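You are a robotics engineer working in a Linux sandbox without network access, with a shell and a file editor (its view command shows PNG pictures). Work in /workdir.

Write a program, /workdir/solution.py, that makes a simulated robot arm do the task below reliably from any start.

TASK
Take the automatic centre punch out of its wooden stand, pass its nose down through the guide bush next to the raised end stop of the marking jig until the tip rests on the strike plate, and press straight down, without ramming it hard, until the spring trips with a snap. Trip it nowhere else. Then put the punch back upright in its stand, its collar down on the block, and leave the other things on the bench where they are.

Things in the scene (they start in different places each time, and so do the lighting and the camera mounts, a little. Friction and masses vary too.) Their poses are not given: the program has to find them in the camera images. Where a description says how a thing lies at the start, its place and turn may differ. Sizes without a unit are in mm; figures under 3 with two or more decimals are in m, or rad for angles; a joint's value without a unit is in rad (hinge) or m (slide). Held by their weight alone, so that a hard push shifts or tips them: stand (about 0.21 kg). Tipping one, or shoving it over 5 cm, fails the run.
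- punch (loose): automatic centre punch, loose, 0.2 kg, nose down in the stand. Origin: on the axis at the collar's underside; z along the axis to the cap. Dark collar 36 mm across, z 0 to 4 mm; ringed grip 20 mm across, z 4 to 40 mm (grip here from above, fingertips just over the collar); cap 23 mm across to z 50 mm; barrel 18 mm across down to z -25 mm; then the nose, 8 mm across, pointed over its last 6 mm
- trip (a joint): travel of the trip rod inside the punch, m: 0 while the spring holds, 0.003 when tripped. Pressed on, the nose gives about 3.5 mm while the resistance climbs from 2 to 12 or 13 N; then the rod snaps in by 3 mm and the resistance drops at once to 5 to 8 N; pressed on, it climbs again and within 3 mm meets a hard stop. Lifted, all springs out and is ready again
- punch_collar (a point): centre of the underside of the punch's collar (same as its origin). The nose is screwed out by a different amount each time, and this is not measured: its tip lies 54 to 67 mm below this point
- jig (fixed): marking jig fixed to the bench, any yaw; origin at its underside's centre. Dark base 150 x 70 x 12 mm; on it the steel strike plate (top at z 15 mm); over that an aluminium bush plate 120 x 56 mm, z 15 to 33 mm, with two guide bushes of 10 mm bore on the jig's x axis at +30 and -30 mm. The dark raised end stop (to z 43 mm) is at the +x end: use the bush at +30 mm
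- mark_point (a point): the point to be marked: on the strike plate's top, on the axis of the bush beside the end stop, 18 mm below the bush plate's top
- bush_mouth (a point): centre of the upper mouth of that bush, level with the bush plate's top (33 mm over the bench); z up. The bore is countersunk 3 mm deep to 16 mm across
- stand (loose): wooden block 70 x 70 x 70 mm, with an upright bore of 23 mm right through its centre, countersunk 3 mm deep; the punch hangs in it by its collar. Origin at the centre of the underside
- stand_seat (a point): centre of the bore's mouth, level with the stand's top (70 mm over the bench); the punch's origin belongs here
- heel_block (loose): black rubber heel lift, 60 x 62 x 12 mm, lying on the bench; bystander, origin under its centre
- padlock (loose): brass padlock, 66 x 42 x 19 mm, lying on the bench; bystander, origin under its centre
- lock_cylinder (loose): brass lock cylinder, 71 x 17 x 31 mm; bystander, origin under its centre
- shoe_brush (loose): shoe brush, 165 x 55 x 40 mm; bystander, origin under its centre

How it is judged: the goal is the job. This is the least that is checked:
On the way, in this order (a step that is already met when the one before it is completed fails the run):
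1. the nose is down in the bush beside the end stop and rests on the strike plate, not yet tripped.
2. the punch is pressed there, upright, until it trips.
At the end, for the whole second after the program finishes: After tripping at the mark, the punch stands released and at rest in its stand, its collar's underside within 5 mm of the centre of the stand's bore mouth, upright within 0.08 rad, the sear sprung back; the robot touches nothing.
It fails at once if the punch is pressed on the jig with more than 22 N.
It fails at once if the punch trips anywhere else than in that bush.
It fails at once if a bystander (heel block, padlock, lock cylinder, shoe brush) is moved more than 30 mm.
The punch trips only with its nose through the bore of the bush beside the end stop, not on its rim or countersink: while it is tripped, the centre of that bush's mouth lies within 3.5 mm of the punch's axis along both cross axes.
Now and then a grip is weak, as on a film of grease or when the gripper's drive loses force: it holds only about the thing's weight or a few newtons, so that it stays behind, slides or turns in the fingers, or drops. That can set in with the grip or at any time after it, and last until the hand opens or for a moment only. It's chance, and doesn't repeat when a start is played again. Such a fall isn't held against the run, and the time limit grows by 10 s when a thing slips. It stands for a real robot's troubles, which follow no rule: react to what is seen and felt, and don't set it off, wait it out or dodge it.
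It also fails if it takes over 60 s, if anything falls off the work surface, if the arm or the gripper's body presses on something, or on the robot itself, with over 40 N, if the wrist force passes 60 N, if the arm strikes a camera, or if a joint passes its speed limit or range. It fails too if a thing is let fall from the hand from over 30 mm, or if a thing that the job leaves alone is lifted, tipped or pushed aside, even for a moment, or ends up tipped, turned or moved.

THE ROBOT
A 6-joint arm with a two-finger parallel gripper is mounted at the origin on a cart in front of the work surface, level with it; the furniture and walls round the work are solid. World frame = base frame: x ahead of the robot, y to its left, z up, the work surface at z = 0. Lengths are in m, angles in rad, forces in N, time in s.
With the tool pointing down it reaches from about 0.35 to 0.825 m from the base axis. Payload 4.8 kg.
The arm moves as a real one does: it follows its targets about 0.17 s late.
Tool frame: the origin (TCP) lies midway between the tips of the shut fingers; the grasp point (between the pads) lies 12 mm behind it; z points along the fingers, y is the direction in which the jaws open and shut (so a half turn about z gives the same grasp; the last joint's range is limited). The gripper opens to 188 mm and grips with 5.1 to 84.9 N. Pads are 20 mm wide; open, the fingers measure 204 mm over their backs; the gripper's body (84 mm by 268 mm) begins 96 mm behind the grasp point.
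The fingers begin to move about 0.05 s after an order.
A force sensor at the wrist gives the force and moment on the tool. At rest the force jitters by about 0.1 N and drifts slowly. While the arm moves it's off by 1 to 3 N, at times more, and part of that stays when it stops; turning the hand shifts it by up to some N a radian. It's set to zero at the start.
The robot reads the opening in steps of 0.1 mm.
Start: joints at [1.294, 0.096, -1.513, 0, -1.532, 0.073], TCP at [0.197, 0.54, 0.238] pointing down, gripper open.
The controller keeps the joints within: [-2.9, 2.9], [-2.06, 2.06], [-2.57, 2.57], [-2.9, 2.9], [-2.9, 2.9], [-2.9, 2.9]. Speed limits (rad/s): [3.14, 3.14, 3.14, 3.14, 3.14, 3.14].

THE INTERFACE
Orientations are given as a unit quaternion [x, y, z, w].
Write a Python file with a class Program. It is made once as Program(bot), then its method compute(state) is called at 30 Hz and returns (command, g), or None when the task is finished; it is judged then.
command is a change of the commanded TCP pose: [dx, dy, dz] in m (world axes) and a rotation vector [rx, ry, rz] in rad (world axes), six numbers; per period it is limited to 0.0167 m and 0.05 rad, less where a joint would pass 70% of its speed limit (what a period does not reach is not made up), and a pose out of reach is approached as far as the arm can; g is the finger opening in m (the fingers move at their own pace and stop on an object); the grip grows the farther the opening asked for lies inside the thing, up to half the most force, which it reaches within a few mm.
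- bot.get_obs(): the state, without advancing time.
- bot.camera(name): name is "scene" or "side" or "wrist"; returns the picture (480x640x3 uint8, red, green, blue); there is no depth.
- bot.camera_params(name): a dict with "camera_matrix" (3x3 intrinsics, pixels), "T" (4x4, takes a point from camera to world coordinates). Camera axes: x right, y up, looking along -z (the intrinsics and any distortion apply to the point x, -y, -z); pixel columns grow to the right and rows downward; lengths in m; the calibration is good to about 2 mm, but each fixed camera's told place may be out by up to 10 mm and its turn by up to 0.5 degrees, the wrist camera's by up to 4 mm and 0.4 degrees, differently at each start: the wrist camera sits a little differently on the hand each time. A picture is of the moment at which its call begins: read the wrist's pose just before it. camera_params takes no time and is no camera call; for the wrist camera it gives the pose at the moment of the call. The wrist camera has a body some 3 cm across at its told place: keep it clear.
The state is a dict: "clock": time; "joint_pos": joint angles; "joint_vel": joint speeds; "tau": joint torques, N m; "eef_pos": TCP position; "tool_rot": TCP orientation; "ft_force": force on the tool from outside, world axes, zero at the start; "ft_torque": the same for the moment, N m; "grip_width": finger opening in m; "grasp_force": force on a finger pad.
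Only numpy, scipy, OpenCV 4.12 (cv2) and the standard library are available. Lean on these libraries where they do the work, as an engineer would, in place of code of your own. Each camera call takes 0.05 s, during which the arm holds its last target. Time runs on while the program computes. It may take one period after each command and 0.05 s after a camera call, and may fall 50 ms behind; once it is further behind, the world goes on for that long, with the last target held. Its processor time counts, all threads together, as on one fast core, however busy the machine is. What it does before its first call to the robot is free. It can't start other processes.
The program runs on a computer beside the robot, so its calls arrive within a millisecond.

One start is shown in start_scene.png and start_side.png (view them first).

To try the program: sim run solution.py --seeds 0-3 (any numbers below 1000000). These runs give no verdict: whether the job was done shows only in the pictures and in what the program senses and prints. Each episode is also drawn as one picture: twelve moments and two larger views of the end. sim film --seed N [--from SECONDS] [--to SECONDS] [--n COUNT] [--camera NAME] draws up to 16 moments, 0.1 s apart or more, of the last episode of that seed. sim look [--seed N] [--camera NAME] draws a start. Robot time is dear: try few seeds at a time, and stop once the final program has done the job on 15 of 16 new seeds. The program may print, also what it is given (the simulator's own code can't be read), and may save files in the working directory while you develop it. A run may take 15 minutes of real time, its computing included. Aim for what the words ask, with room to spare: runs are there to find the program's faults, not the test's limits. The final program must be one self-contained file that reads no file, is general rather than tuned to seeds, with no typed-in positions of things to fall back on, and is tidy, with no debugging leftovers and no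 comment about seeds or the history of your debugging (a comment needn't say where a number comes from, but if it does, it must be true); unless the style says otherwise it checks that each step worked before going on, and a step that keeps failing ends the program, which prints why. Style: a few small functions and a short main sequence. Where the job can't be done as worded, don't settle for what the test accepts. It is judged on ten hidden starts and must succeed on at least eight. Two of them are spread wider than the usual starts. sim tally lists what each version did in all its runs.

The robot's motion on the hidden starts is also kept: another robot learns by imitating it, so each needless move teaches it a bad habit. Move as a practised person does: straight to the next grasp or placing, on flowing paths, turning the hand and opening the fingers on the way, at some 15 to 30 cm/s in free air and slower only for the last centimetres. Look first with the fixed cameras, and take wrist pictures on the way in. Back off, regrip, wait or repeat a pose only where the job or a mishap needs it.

View /workdir/start_scene.png

View /workdir/start_side.png

```bash
cd /workdir; ls -la; sim --help; sim run --help; sim look --help; sim film --help; nproc; python3 -c "import cv2,scipy,numpy;print(cv2.__version__,scipy.__version__,numpy.__version__)"
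```

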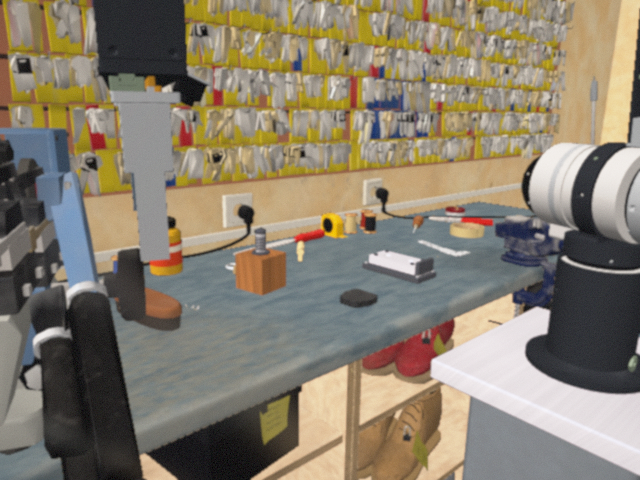

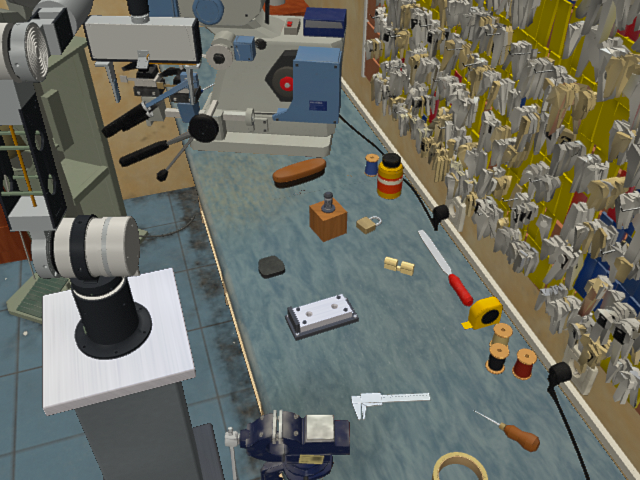

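```text
total 1000
drwxr-xr-x  3 agent agent   4096 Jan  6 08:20 .
drwxr-xr-x 23 root  root    4096 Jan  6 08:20 ..
drwxr-xr-x  2 agent agent   4096 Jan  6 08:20 pics
-rw-r--r--  1 agent agent 514960 Jan  1  1970 start_scene.png
-rw-r--r--  1 agent agent 492888 Jan  1  1970 start_side.png
usage: sim [-h] {run,look,film,tally} ...

positional arguments:
  {run,look,film,tally}

options:
  -h, --help            show this help message and exit
usage: sim run [-h] [--seeds SEEDS] [--film] program

positional arguments:
  program

options:
  -h, --help     show this help message and exit
  --seeds SEEDS
  --film
usage: sim look [-h] [--seed SEED] [--camera CAMERA]

options:
  -h, --help       show this help message and exit
  --seed SEED
  --camera CAMERA
usage: sim film [-h] [--seed SEED] [--from START] [--to STOP] [--n N]
                [--camera CAMERA]

options:
  -h, --help       show this help message and exit
  --seed SEED
  --from START
  --to STOP
  --n N
  --camera CAMERA
4
4.12.0 1.16.1 2.3.5
```

```bash
cd /workdir; mkdir -p data; cat > cap.py <<'E'
import numpy as np, cv2, pickle, time, os
class Program:
    def __init__(s,bot):
        s.bot=bot
    def compute(s,st):
        d={'st':st}
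        for n in ('scene','side','wrist'):
            d[n]=(s.bot.camera_params(n),s.bot.camera(n))
        k=len(os.listdir('/workdir/data'))
        pickle.dump(d,open('/workdir/data/s%02d.pkl'%k,'wb'))
        np.set_printoptions(precision=4,suppress=True)
        if k==0:
            print(st)
        for n in ('scene','side','wrist'): print(n,d[n][0])
        return None
E
time sim run cap.py --seeds 0-1; ls data pics; time sim look --seed 2 --camera side; sim tally
```

```text
seed 0: ran (1.45 s)
  peaks (forces smoothed over 0.04 s; joint_speed as a share of its limit): {'wrist_N': 0.07, 'joint_speed': 0.0}
  printed:
    {'clock': 0.0, 'joint_pos': array([ 1.2934,  0.1013, -1.5132,  0.0046, -1.5287,  0.0732]), 'joint_vel': array([ 0.001 , -0.0007, -0.0011, -0.0012, -0.0019, -0.0001]), 'tau': array([  0.0146, -22.5411,  25.7784,  -1.2343,  -0.2188,   0.0072]), 'eef_pos': array([0.196 , 0.5417, 0.2354]), 'tool_rot': array([ 0.8196,  0.5729, -0.0021, -0.0013]), 'ft_force': array([0., 0., 0.]), 'ft_torque': array([-0.0001, -0.0008,  0.0005]), 'grasp_force': 0.0, 'grip_width': 0.188136}
    scene {'camera_matrix': array([[507.0296,   0.    , 314.6603],
           [  0.    , 507.0296, 239.6002],
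           [  0.    ,   0.    ,   1.    ]]), 'T': array([[-0.6697,  0.1791, -0.7207, -0.2219],
           [-0.7421, -0.1972,  0.6406,  0.6939],
           [-0.0274,  0.9639,  0.265 ,  0.3332],
           [ 0.    ,  0.    ,  0.    ,  1.    ]])}
    side {'camera_matrix': array([[643.3123,   0.    , 324.5665],
           [  0.    , 643.3123, 226.4515],
           [  0.    ,   0.    ,   1.    ]]), 'T': array([[ 0.9285,  0.2593, -0.2656,  0.1075],
           [-0.3706,  0.6056, -0.7042, -1.0268],
           [-0.0217,  0.7523,  0.6585,  1.0854],
           [ 0.    ,  0.    ,  0.    ,  1.    ]])}
    wrist {'camera_matrix': array([[404.3939,   0.    , 319.042 ],
           [  0.    , 404.3939, 243.2175],
           [  0.    ,   0.    ,   1.    ]]), 'T': array([[ 0.9389,  0.3313,  0.0937,  0.2168],
           [-0.3443,  0.9067,  0.2438,  0.6235],
           [-0.0042, -0.2611,  0.9653,  0.4373],
           [ 0.    ,  0.    ,  0.    ,  1.    ]])}
seed 1: ran (1.45 s)
  peaks (forces smoothed over 0.04 s; joint_speed as a share of its limit): {'wrist_N': 0.07, 'joint_speed': 0.0}
  printed:
    scene {'camera_matrix': array([[507.0296,   0.    , 314.6603],
           [  0.    , 507.0296, 239.6002],
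           [  0.    ,   0.    ,   1.    ]]), 'T': array([[-0.6426,  0.2006, -0.7395, -0.204 ],
           [-0.7662, -0.1769,  0.6178,  0.7135],
           [-0.0069,  0.9636,  0.2674,  0.332 ],
           [ 0.    ,  0.    ,  0.    ,  1.    ]])}
    side {'camera_matrix': array([[643.3123,   0.    , 324.5665],
           [  0.    , 643.3123, 226.4515],
           [  0.    ,   0.    ,   1.    ]]), 'T': array([[ 0.9341,  0.2491, -0.2557,  0.1252],
           [-0.3569,  0.633 , -0.6869, -1.0223],
           [-0.0093,  0.7329,  0.6802,  1.1091],
           [ 0.    ,  0.    ,  0.    ,  1.    ]])}
    wrist {'camera_matrix': array([[404.3939,   0.    , 319.042 ],
           [  0.    , 404.3939, 243.2175],
           [  0.    ,   0.    ,   1.    ]]), 'T': array([[ 0.9389,  0.3313,  0.0937,  0.2168],
           [-0.3443,  0.9067,  0.2438,  0.6235],
           [-0.0042, -0.2611,  0.9653,  0.4373],
           [ 0.    ,  0.    ,  0.    ,  1.    ]])}
2 run
data:
s00.pkl
s01.pkl

pics:
picture: /workdir/pics/look_1.png
version 1, cap.py: 2 runs, on seeds 0-1; peak wrist force 0 N, highest fall 0 mm, largest shift of a thing to be left alone 0 mm
The program as it stands hasn't run.

real	0m12.035s
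user	0m0.023s
sys	0m0.004s

real	0m3.239s
user	0m0.027s
sys	0m0.000s
```

```bash
cd /workdir; for s in 3 4 5 6 7 8 9 10; do sim look --seed $s --camera side; done; sim look --seed 3 --camera wrist; sim look --seed 3; ls pics; python3 -c "
import cv2,numpy as np,pickle
ims=[cv2.imread('pics/look_%d.png'%i) for i in range(1,10)]
print([i.shape for i in ims])
cv2.imwrite('m.png',np.vstack([np.hstack(ims[i:i+3]) for i in (0,3,6)]))
r=[]
for k in range(2):
    d=pickle.load(open('data/s%02d.pkl'%k,'rb'))
    r.append(np.hstack([d[n][1][:,:,::-1] for n in ('scene','side','wrist')]))
cv2.imwrite('m2.png',np.vstack(r))
"
```

View /workdir/m.png

View /workdir/m2.png

```text
picture: /workdir/pics/look_2.png
picture: /workdir/pics/look_3.png
picture: /workdir/pics/look_4.png
picture: /workdir/pics/look_5.png
picture: /workdir/pics/look_6.png
picture: /workdir/pics/look_7.png
picture: /workdir/pics/look_8.png
picture: /workdir/pics/look_9.png
picture: /workdir/pics/look_10.png
picture: /workdir/pics/look_11.png
look_1.png
look_10.png
look_11.png
look_2.png
look_3.png
look_4.png
look_5.png
look_6.png
look_7.png
look_8.png
look_9.png
[(480, 640, 3), (480, 640, 3), (480, 640, 3), (480, 640, 3), (480, 640, 3), (480, 640, 3), (480, 640, 3), (480, 640, 3), (480, 640, 3)]
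```

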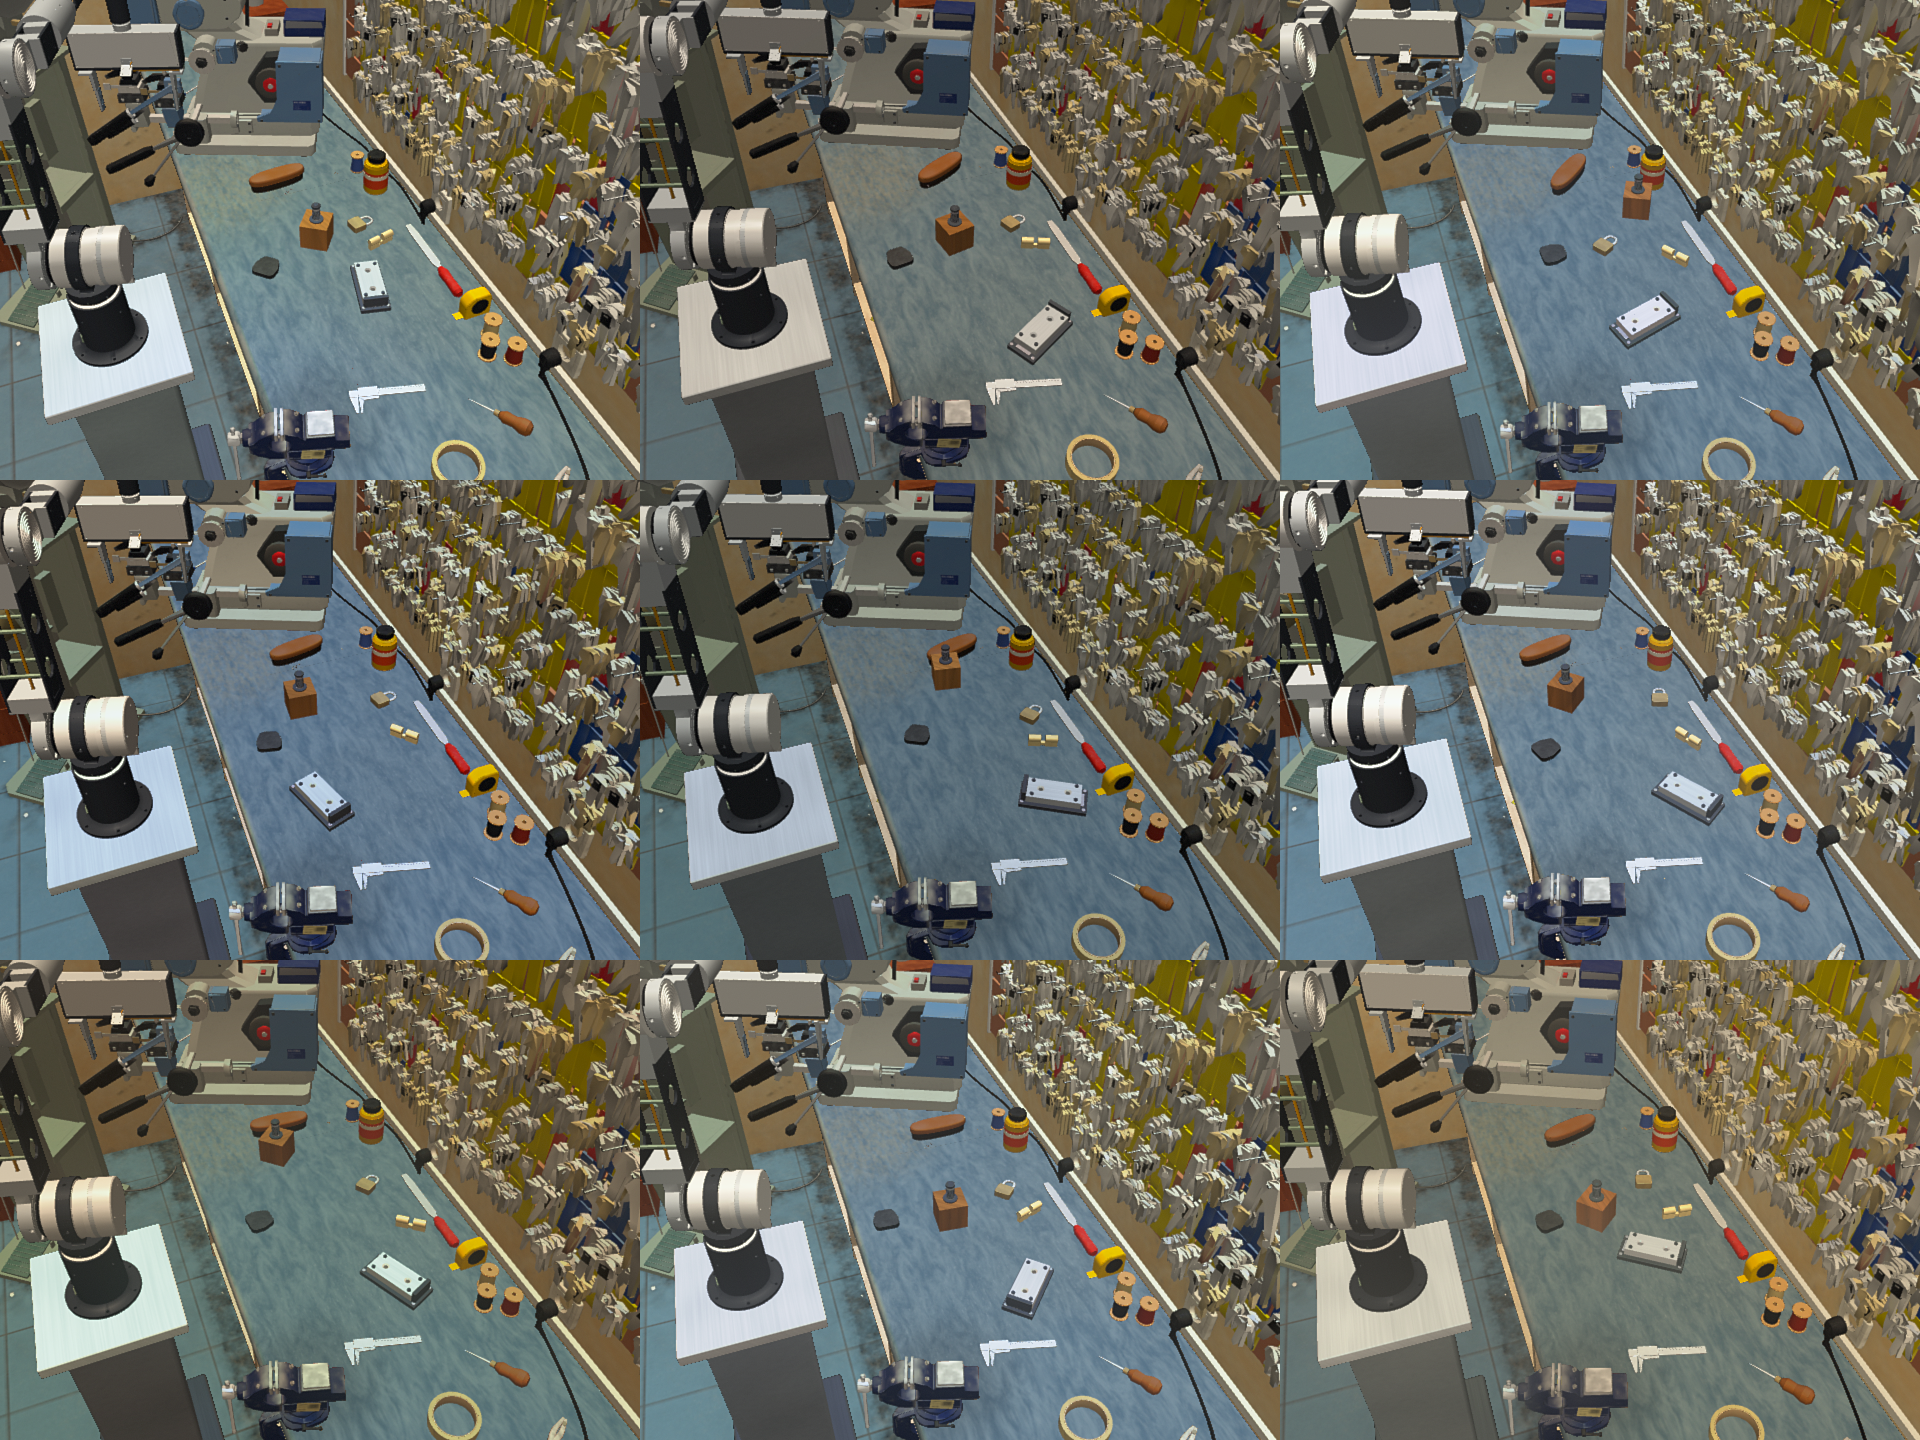

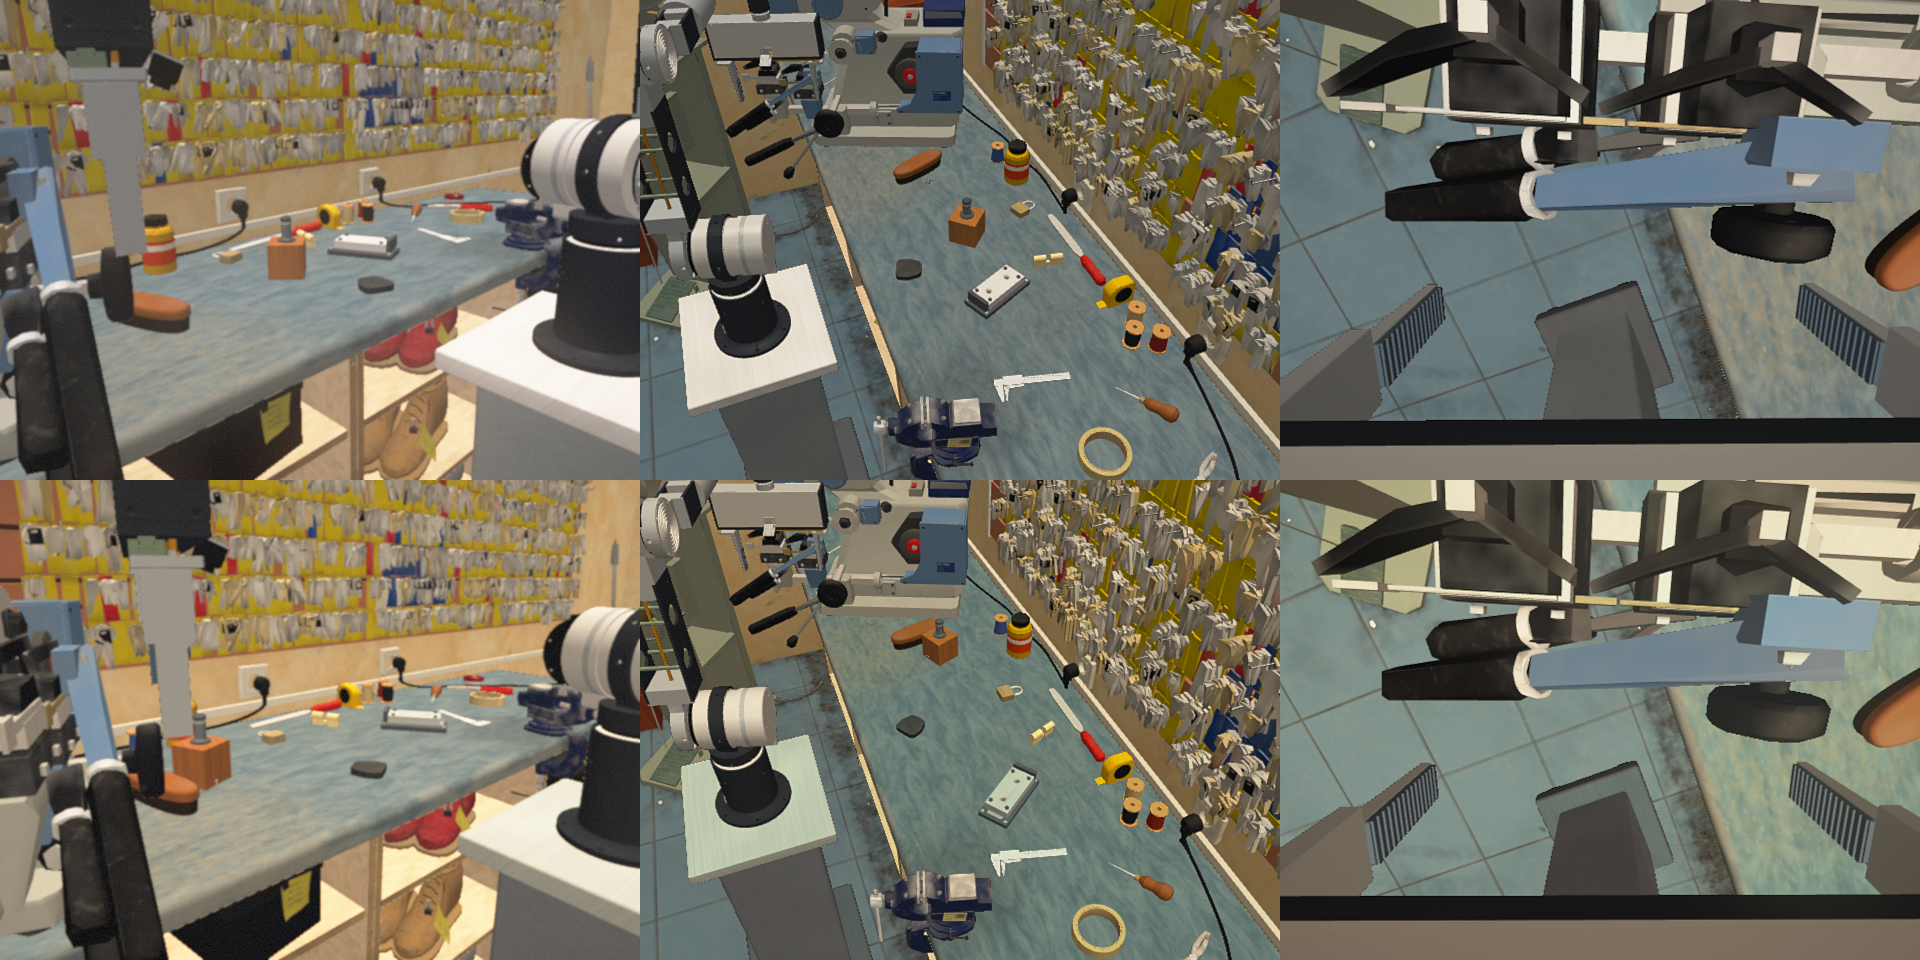

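```bash
cd /workdir; cat > u.py <<'E'
import numpy as np, cv2, pickle
np.set_printoptions(precision=4,suppress=True,linewidth=160)
def proj(c,P):
    T=c['T'];K=c['camera_matrix'];q=(np.atleast_2d(P)-T[:3,3])@T[:3,:3]*[1,-1,-1]
    return q[:,:2]/q[:,2:]*K[0,0]+K[:2,2]
def ray(c,uv):
    K=c['camera_matrix'];return c['T'][:3,:3]@np.array([(uv[0]-K[0,2])/K[0,0],-(uv[1]-K[1,2])/K[1,1],-1])
def onz(c,uv,z):
    d=ray(c,uv);o=c['T'][:3,3];return o+d*(z-o[2])/d[2]
def tri(obs):
    A=np.zeros((3,3));b=np.zeros(3)
    for c,uv in obs:
        d=ray(c,uv);d/=np.linalg.norm(d);M=np.eye(3)-np.outer(d,d);A+=M;b+=M@c['T'][:3,3]
    return np.linalg.solve(A,b)
E
python3 -c "
from u import *
from scipy.spatial.transform import Rotation as R
d=pickle.load(open('data/s00.pkl','rb'))
c,im=d['side'];w=d['wrist'][0];s=d['scene'][0]
print('stand',onz(c,(327,212),.07),'jig',onz(c,(357,287),.033))
print('machine base',onz(c,(175,143),0),onz(c,(315,147),0),'wall',onz(c,(440,240),0),onz(c,(560,390),0),'edge',onz(c,(215,290),0))
print('knob',tri([(c,(188,123)),(w,(492,232))]),tri([(c,(188,123)),(s,(115,285))]),'lever',tri([(c,(108,160)),(w,(110,205))]))
print('bottle',tri([(c,(378,143)),(s,(156,217))]),'vise',tri([(c,(325,405)),(s,(515,205))]))
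Rt=R.from_quat(d['st']['tool_rot']).as_matrix();print(Rt.T@w['T'][:3,:3],Rt.T@(w['T'][:3,3]-d['st']['eef_pos']))
for k in range(2):
  d=pickle.load(open('data/s%02d.pkl'%k,'rb'));c,im=d['side']
  X,Y=np.meshgrid(np.arange(.25,.95,.001),np.arange(.6,-.5,-.001))
  uv=proj(c,np.c_[X.ravel(),Y.ravel(),X.ravel()*0+.033]).astype('f4').reshape(*X.shape,2)
  cv2.imwrite('t%d.png'%k,cv2.remap(im,uv,None,cv2.INTER_CUBIC)[:,:,::-1])
cv2.imwrite('m.png',np.hstack([cv2.imread('t0.png'),cv2.imread('t1.png')]))
"
```

View /workdir/m.png

```text
stand [0.5427 0.1069 0.07  ] jig [ 0.5226 -0.1212  0.033 ]
machine base [0.2704 0.67   0.    ] [0.6526 0.4796 0.    ] wall [ 0.7906 -0.0267  0.    ] [ 0.7903 -0.5022  0.    ] edge [0.2294 0.0264 0.    ]
knob [0.3049 0.5168 0.1524] [0.3004 0.5161 0.1504] lever [0.0406 0.6209 0.0488]
bottle [0.7526 0.2632 0.1153] vise [ 0.3281 -0.4127  0.0888]
[[-0.0007  0.9658  0.2593]
 [ 1.      0.0007 -0.0001]
 [-0.0003  0.2593 -0.9658]] [ 0.0836 -0.0095 -0.202 ]
```

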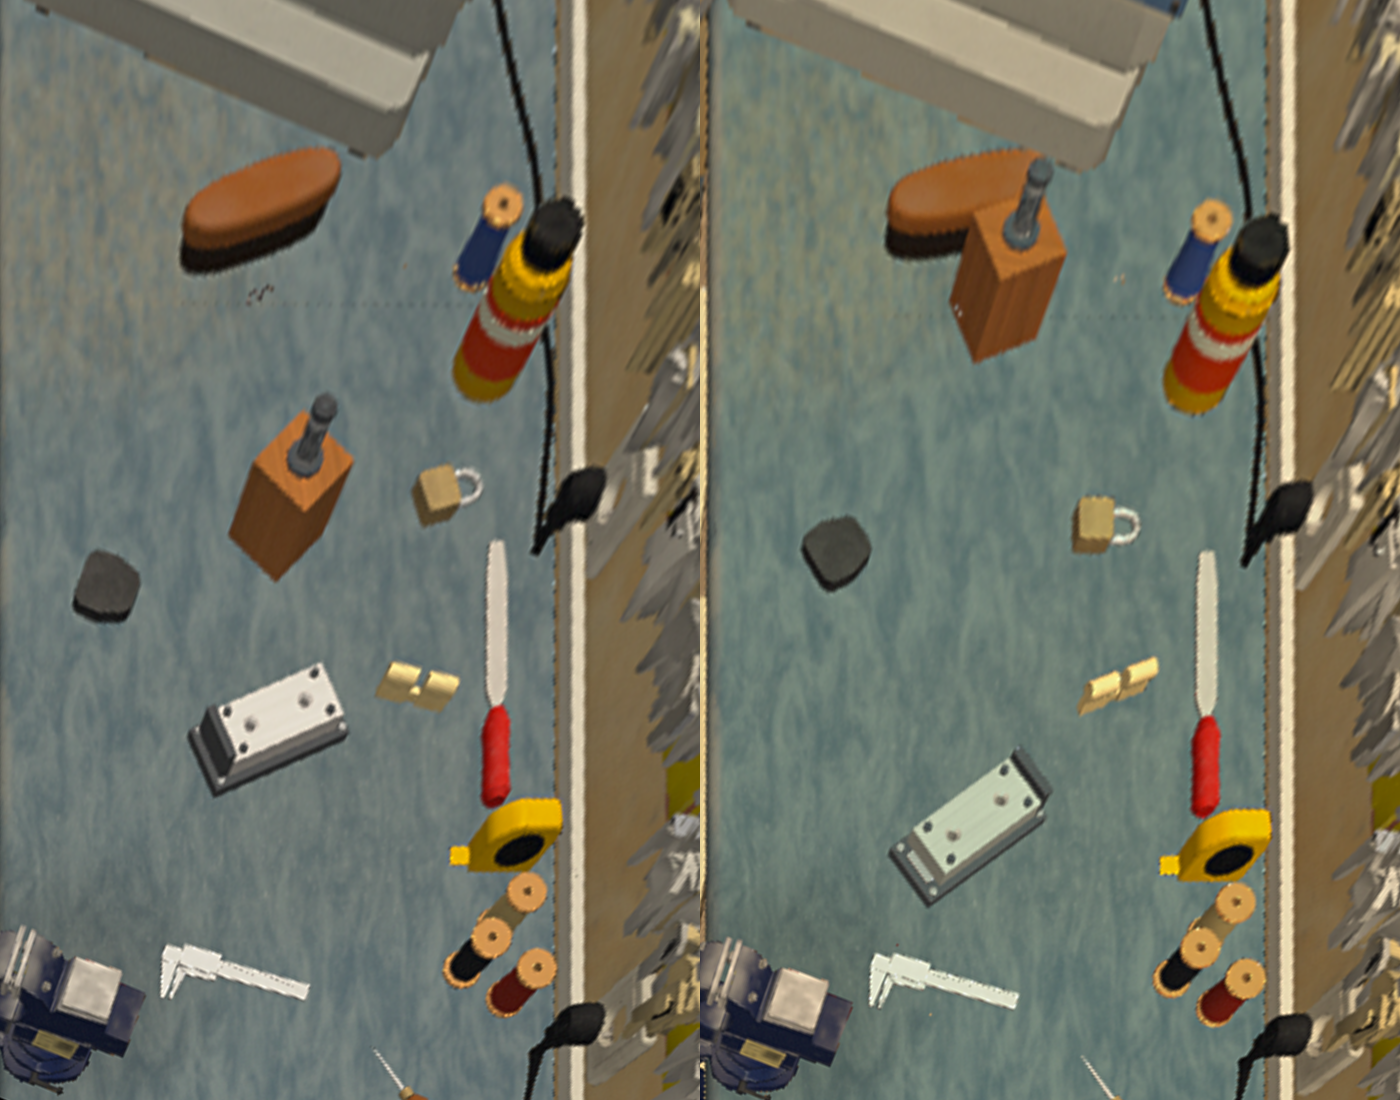

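```bash
cd /workdir; python3 -c "
from u import *
d=pickle.load(open('data/s00.pkl','rb'))
c,im=d['side'];w=d['wrist'][0];s=d['scene'][0]
print('plug',tri([(c,(430,197)),(s,(240,208))]),tri([(c,(555,347)),(s,(378,185))]))
print('cap',tri([(c,(327,200)),(s,(285,217))]))
"
cat > ex.py <<'E'
import numpy as np, cv2, pickle
from scipy.spatial.transform import Rotation as R
def down(y): return R.from_euler('z',y)*R.from_euler('x',np.pi)
class Program:
    def __init__(s,bot):
        s.bot=bot; s.gen=None; s.log=[]; s.pics=[]
    def compute(s,st):
        s.st=st
        if s.gen is None:
            s.p=st['eef_pos'].copy(); s.r=R.from_quat(st['tool_rot']); s.g=.188; s.gen=s.main()
        s.log.append((st,s.p.copy(),s.g))
        c=next(s.gen,None)
        if c is None: pickle.dump((s.log,s.pics),open('/workdir/ex0.pkl','wb'))
        return c
    def snap(s,n='wrist'):
        st=s.bot.get_obs(); c=s.bot.camera_params(n); s.pics.append((n,st,c,s.bot.camera(n)))
    def move(s,p,r,T,every=0):
        n=int(T*30); p0,r0=s.p.copy(),s.r; rv=(r*r0.inv()).as_rotvec()
        for i in range(1,n+1):
            u=i/n; u=u*u*(3-2*u)
            q=p0+(np.array(p)-p0)*u; rr=R.from_rotvec(rv*u)*r0
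            c=np.r_[q-s.p,(rr*s.r.inv()).as_rotvec()]; s.p,s.r=q,rr
            if every and i%every==0: s.snap()
            yield c,s.g
    def main(s):
        s.snap()
        S=np.array([.5427,.1069]); r=down(.2)
        yield from s.move([*S,.24],r,2.6,13)
        s.g=.07
        yield from s.move([*S,.24],r,.6); s.snap()
        yield from s.move([*S,.15],r,.8)
        yield from s.move([*S,.15],r,.6); s.snap()
        J=np.array([.5226,-.1212]); 
        yield from s.move([*(J+[-.03,.03]),.17],down(-.2),1.5)
        yield from s.move(s.p,s.r,.6); s.snap()
        s.g=.02
        yield from s.move([*(J+[-.03,0]),.09],down(-.2),1)
        yield from s.move(s.p,s.r,.8); s.snap()
E
sim run ex.py --seeds 0; python3 -c "
from u import *
log,pics=pickle.load(open('ex0.pkl','rb'))
print(len(pics))
ims=[p[3][:,:,::-1] for p in pics][-9:]
cv2.imwrite('m.png',np.vstack([np.hstack(ims[i:i+3]) for i in (0,3,6)]))
for st,p,g in log[::6]: print('%.3f'%st['clock'],st['eef_pos'],(p-st['eef_pos'])*1e3,st['ft_force'],g,'%.4f'%st['grip_width'])
"
```

View /workdir/m.png

```text
plug [0.7869 0.0348 0.0907] [ 0.7861 -0.461   0.0832]
cap [0.5384 0.0951 0.1162]
seed 0: ran (10.35 s)
  peaks (forces smoothed over 0.04 s; joint_speed as a share of its limit): {'wrist_N': 3.75, 'joint_speed': 0.21}
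seed 0 drawn, picture: /workdir/pics/film_3_0.png
1 run
11
0.000 [0.196  0.5417 0.2354] [0. 0. 0.] [0. 0. 0.] 0.188 0.1881
0.250 [0.1961 0.5417 0.2354] [ 5.7681 -7.291   0.003 ] [ 0.1228  0.7051 -0.8017] 0.188 0.1880
0.450 [0.2038 0.5319 0.2386] [ 14.2345 -17.8636  -2.9775] [0.1504 0.4053 0.5068] 0.188 0.1880
0.700 [0.2244 0.506  0.239 ] [ 18.4495 -23.0833  -3.0359] [-1.1063  0.1121 -0.1184] 0.188 0.1880
0.900 [0.2501 0.4743 0.2396] [ 24.1151 -30.7514  -3.1701] [-0.8967 -0.3193 -0.5626] 0.188 0.1880
1.150 [0.288  0.4283 0.2402] [ 22.4402 -30.0501  -3.2669] [-0.0988  0.7159 -0.4046] 0.188 0.1880
1.350 [0.3202 0.3878 0.2408] [ 29.2198 -38.4463  -3.3921] [-0.1797  1.0568 -1.9772] 0.188 0.1880
1.600 [0.3653 0.3311 0.2415] [ 24.0554 -31.8268  -3.5036] [-3.6663  4.5966 -0.5139] 0.188 0.1880
1.800 [0.3993 0.2875 0.2417] [ 28.9907 -37.0907  -3.2345] [-0.6377  0.7852 -0.8546] 0.188 0.1880
2.050 [0.4424 0.2276 0.242 ] [ 22.0715 -22.5501  -3.0616] [ 3.6464 -3.1769  0.5437] 0.188 0.1880
2.250 [0.4694 0.1934 0.2426] [ 26.4156 -27.7021  -3.1878] [ 1.423  -0.8571  1.1033] 0.188 0.1880
2.500 [0.5051 0.1463 0.2429] [ 15.4916 -11.7108  -3.1908] [ 1.7842 -1.2901 -0.9568] 0.188 0.1880
2.700 [0.5235 0.1259 0.2433] [ 13.3497 -11.6589  -3.353 ] [ 0.4143  0.132  -0.9918] 0.188 0.1880
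2.950 [0.5414 0.1079 0.243 ] [ 1.2679 -1.0147 -3.0344] [ 1.4549 -0.6568  0.2858] 0.188 0.1880
3.150 [0.5441 0.1058 0.2431] [-1.3764  1.1115 -3.0675] [ 0.8993 -0.3951 -0.5387] 0.07 0.1618
3.350 [0.5442 0.1057 0.2431] [-1.4791  1.188  -3.1281] [ 0.6085 -0.5964 -0.125 ] 0.07 0.1138
3.550 [0.5439 0.1055 0.2431] [-1.205   1.3985 -3.1047] [ 0.5915 -0.3825 -0.2288] 0.07 0.0728
3.800 [0.544  0.1054 0.2429] [ -1.3084   1.4738 -17.0115] [ 0.3639 -0.3934  0.7076] 0.07 0.0700
4.000 [0.5447 0.1056 0.2242] [ -1.9934   1.2681 -29.1944] [-0.3706  0.3247  0.2912] 0.07 0.0700
4.200 [0.544  0.1055 0.1919] [ -1.3151   1.4378 -27.868 ] [ 1.2093 -1.0643  0.5569] 0.07 0.0700
4.400 [0.5436 0.1053 0.1641] [ -0.9015   1.5552 -14.0874] [-0.2297 -0.0433 -0.8781] 0.07 0.0700
4.600 [0.5438 0.1054 0.1544] [-1.0751  1.5003 -4.3643] [ 0.6813 -0.2396 -0.1705] 0.07 0.0700
4.800 [0.5439 0.1055 0.1535] [-1.2265  1.4495 -3.463 ] [ 0.3568 -0.3765 -0.1027] 0.07 0.0700
5.000 [0.5438 0.1054 0.1532] [-1.125   1.484  -3.2091] [ 0.3426 -0.3888 -0.0292] 0.07 0.0700
5.250 [0.5433 0.1046 0.1524] [-3.049  -7.2993 -1.4339] [ 0.4406 -0.8945  0.4602] 0.07 0.0700
5.450 [0.5402 0.0937 0.1522] [ -6.2527 -21.5945   1.3162] [ 0.4957 -0.512   0.2377] 0.07 0.0700
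5.650 [0.5336 0.0648 0.1566] [ -8.5265 -27.6003   0.4545] [-0.0714 -0.0729  0.5961] 0.07 0.0700
5.850 [0.5247 0.0282 0.1608] [ -9.559  -30.2181   0.2185] [ 0.9444 -0.7315 -0.3903] 0.07 0.0700
6.050 [ 0.5149 -0.0108  0.1648] [ -9.3599 -29.0692   0.0103] [ 0.6143 -0.4527  0.1726] 0.07 0.0700
6.250 [ 0.5057 -0.0472  0.1685] [ -7.8934 -23.375   -0.6074] [-0.464  -1.1944  0.2185] 0.07 0.0700
6.450 [ 0.498  -0.0777  0.1714] [ -4.7705 -11.0012  -1.6478] [ 0.4212 -0.3749 -0.3117] 0.07 0.0700
6.650 [ 0.4941 -0.0918  0.1728] [-1.4816  0.6404 -2.8212] [ 0.6608 -1.0888 -0.146 ] 0.07 0.0700
6.850 [ 0.4937 -0.0928  0.173 ] [-1.0731  1.5935 -3.0246] [ 0.662  -0.3122 -0.1063] 0.07 0.0700
7.050 [ 0.4936 -0.0928  0.173 ] [-1.0397  1.6008 -3.0443] [ 0.5472 -0.3382 -0.1523] 0.07 0.0700
7.300 [ 0.4936 -0.0928  0.1731] [-1.0375  0.7719 -5.3107] [ 0.5464 -0.2675 -0.2051] 0.02 0.0648
7.500 [ 0.493  -0.0937  0.1694] [ -0.4088  -4.0275 -16.6347] [ 0.6866 -0.1987  0.4152] 0.02 0.0241
7.700 [ 0.4939 -0.0992  0.1527] [ -1.2984  -7.0244 -22.6695] [ 0.5111  0.0701 -0.4533] 0.02 0.0201
7.900 [ 0.4937 -0.1086  0.1289] [ -1.146   -6.0936 -21.583 ] [0.656  0.2363 0.5958] 0.02 0.0200
8.100 [ 0.4936 -0.1171  0.1074] [ -0.97    -3.2415 -15.1281] [ 0.7007 -0.5736  0.051 ] 0.02 0.0200
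8.300 [ 0.4934 -0.1222  0.0953] [-0.7878  1.0449 -5.3371] [ 0.6776 -1.0424 -0.2747] 0.02 0.0200
8.500 [ 0.4937 -0.123   0.0935] [-1.1075  1.8493 -3.4882] [ 0.563  -0.6502  0.1322] 0.02 0.0200
8.700 [ 0.4937 -0.123   0.0932] [-1.0874  1.8464 -3.2441] [ 0.5045 -0.7299  0.1498] 0.02 0.0200
8.900 [ 0.4936 -0.123   0.0931] [-1.0179  1.8328 -3.1432] [ 0.4191 -0.7077  0.0473] 0.02 0.0200
```

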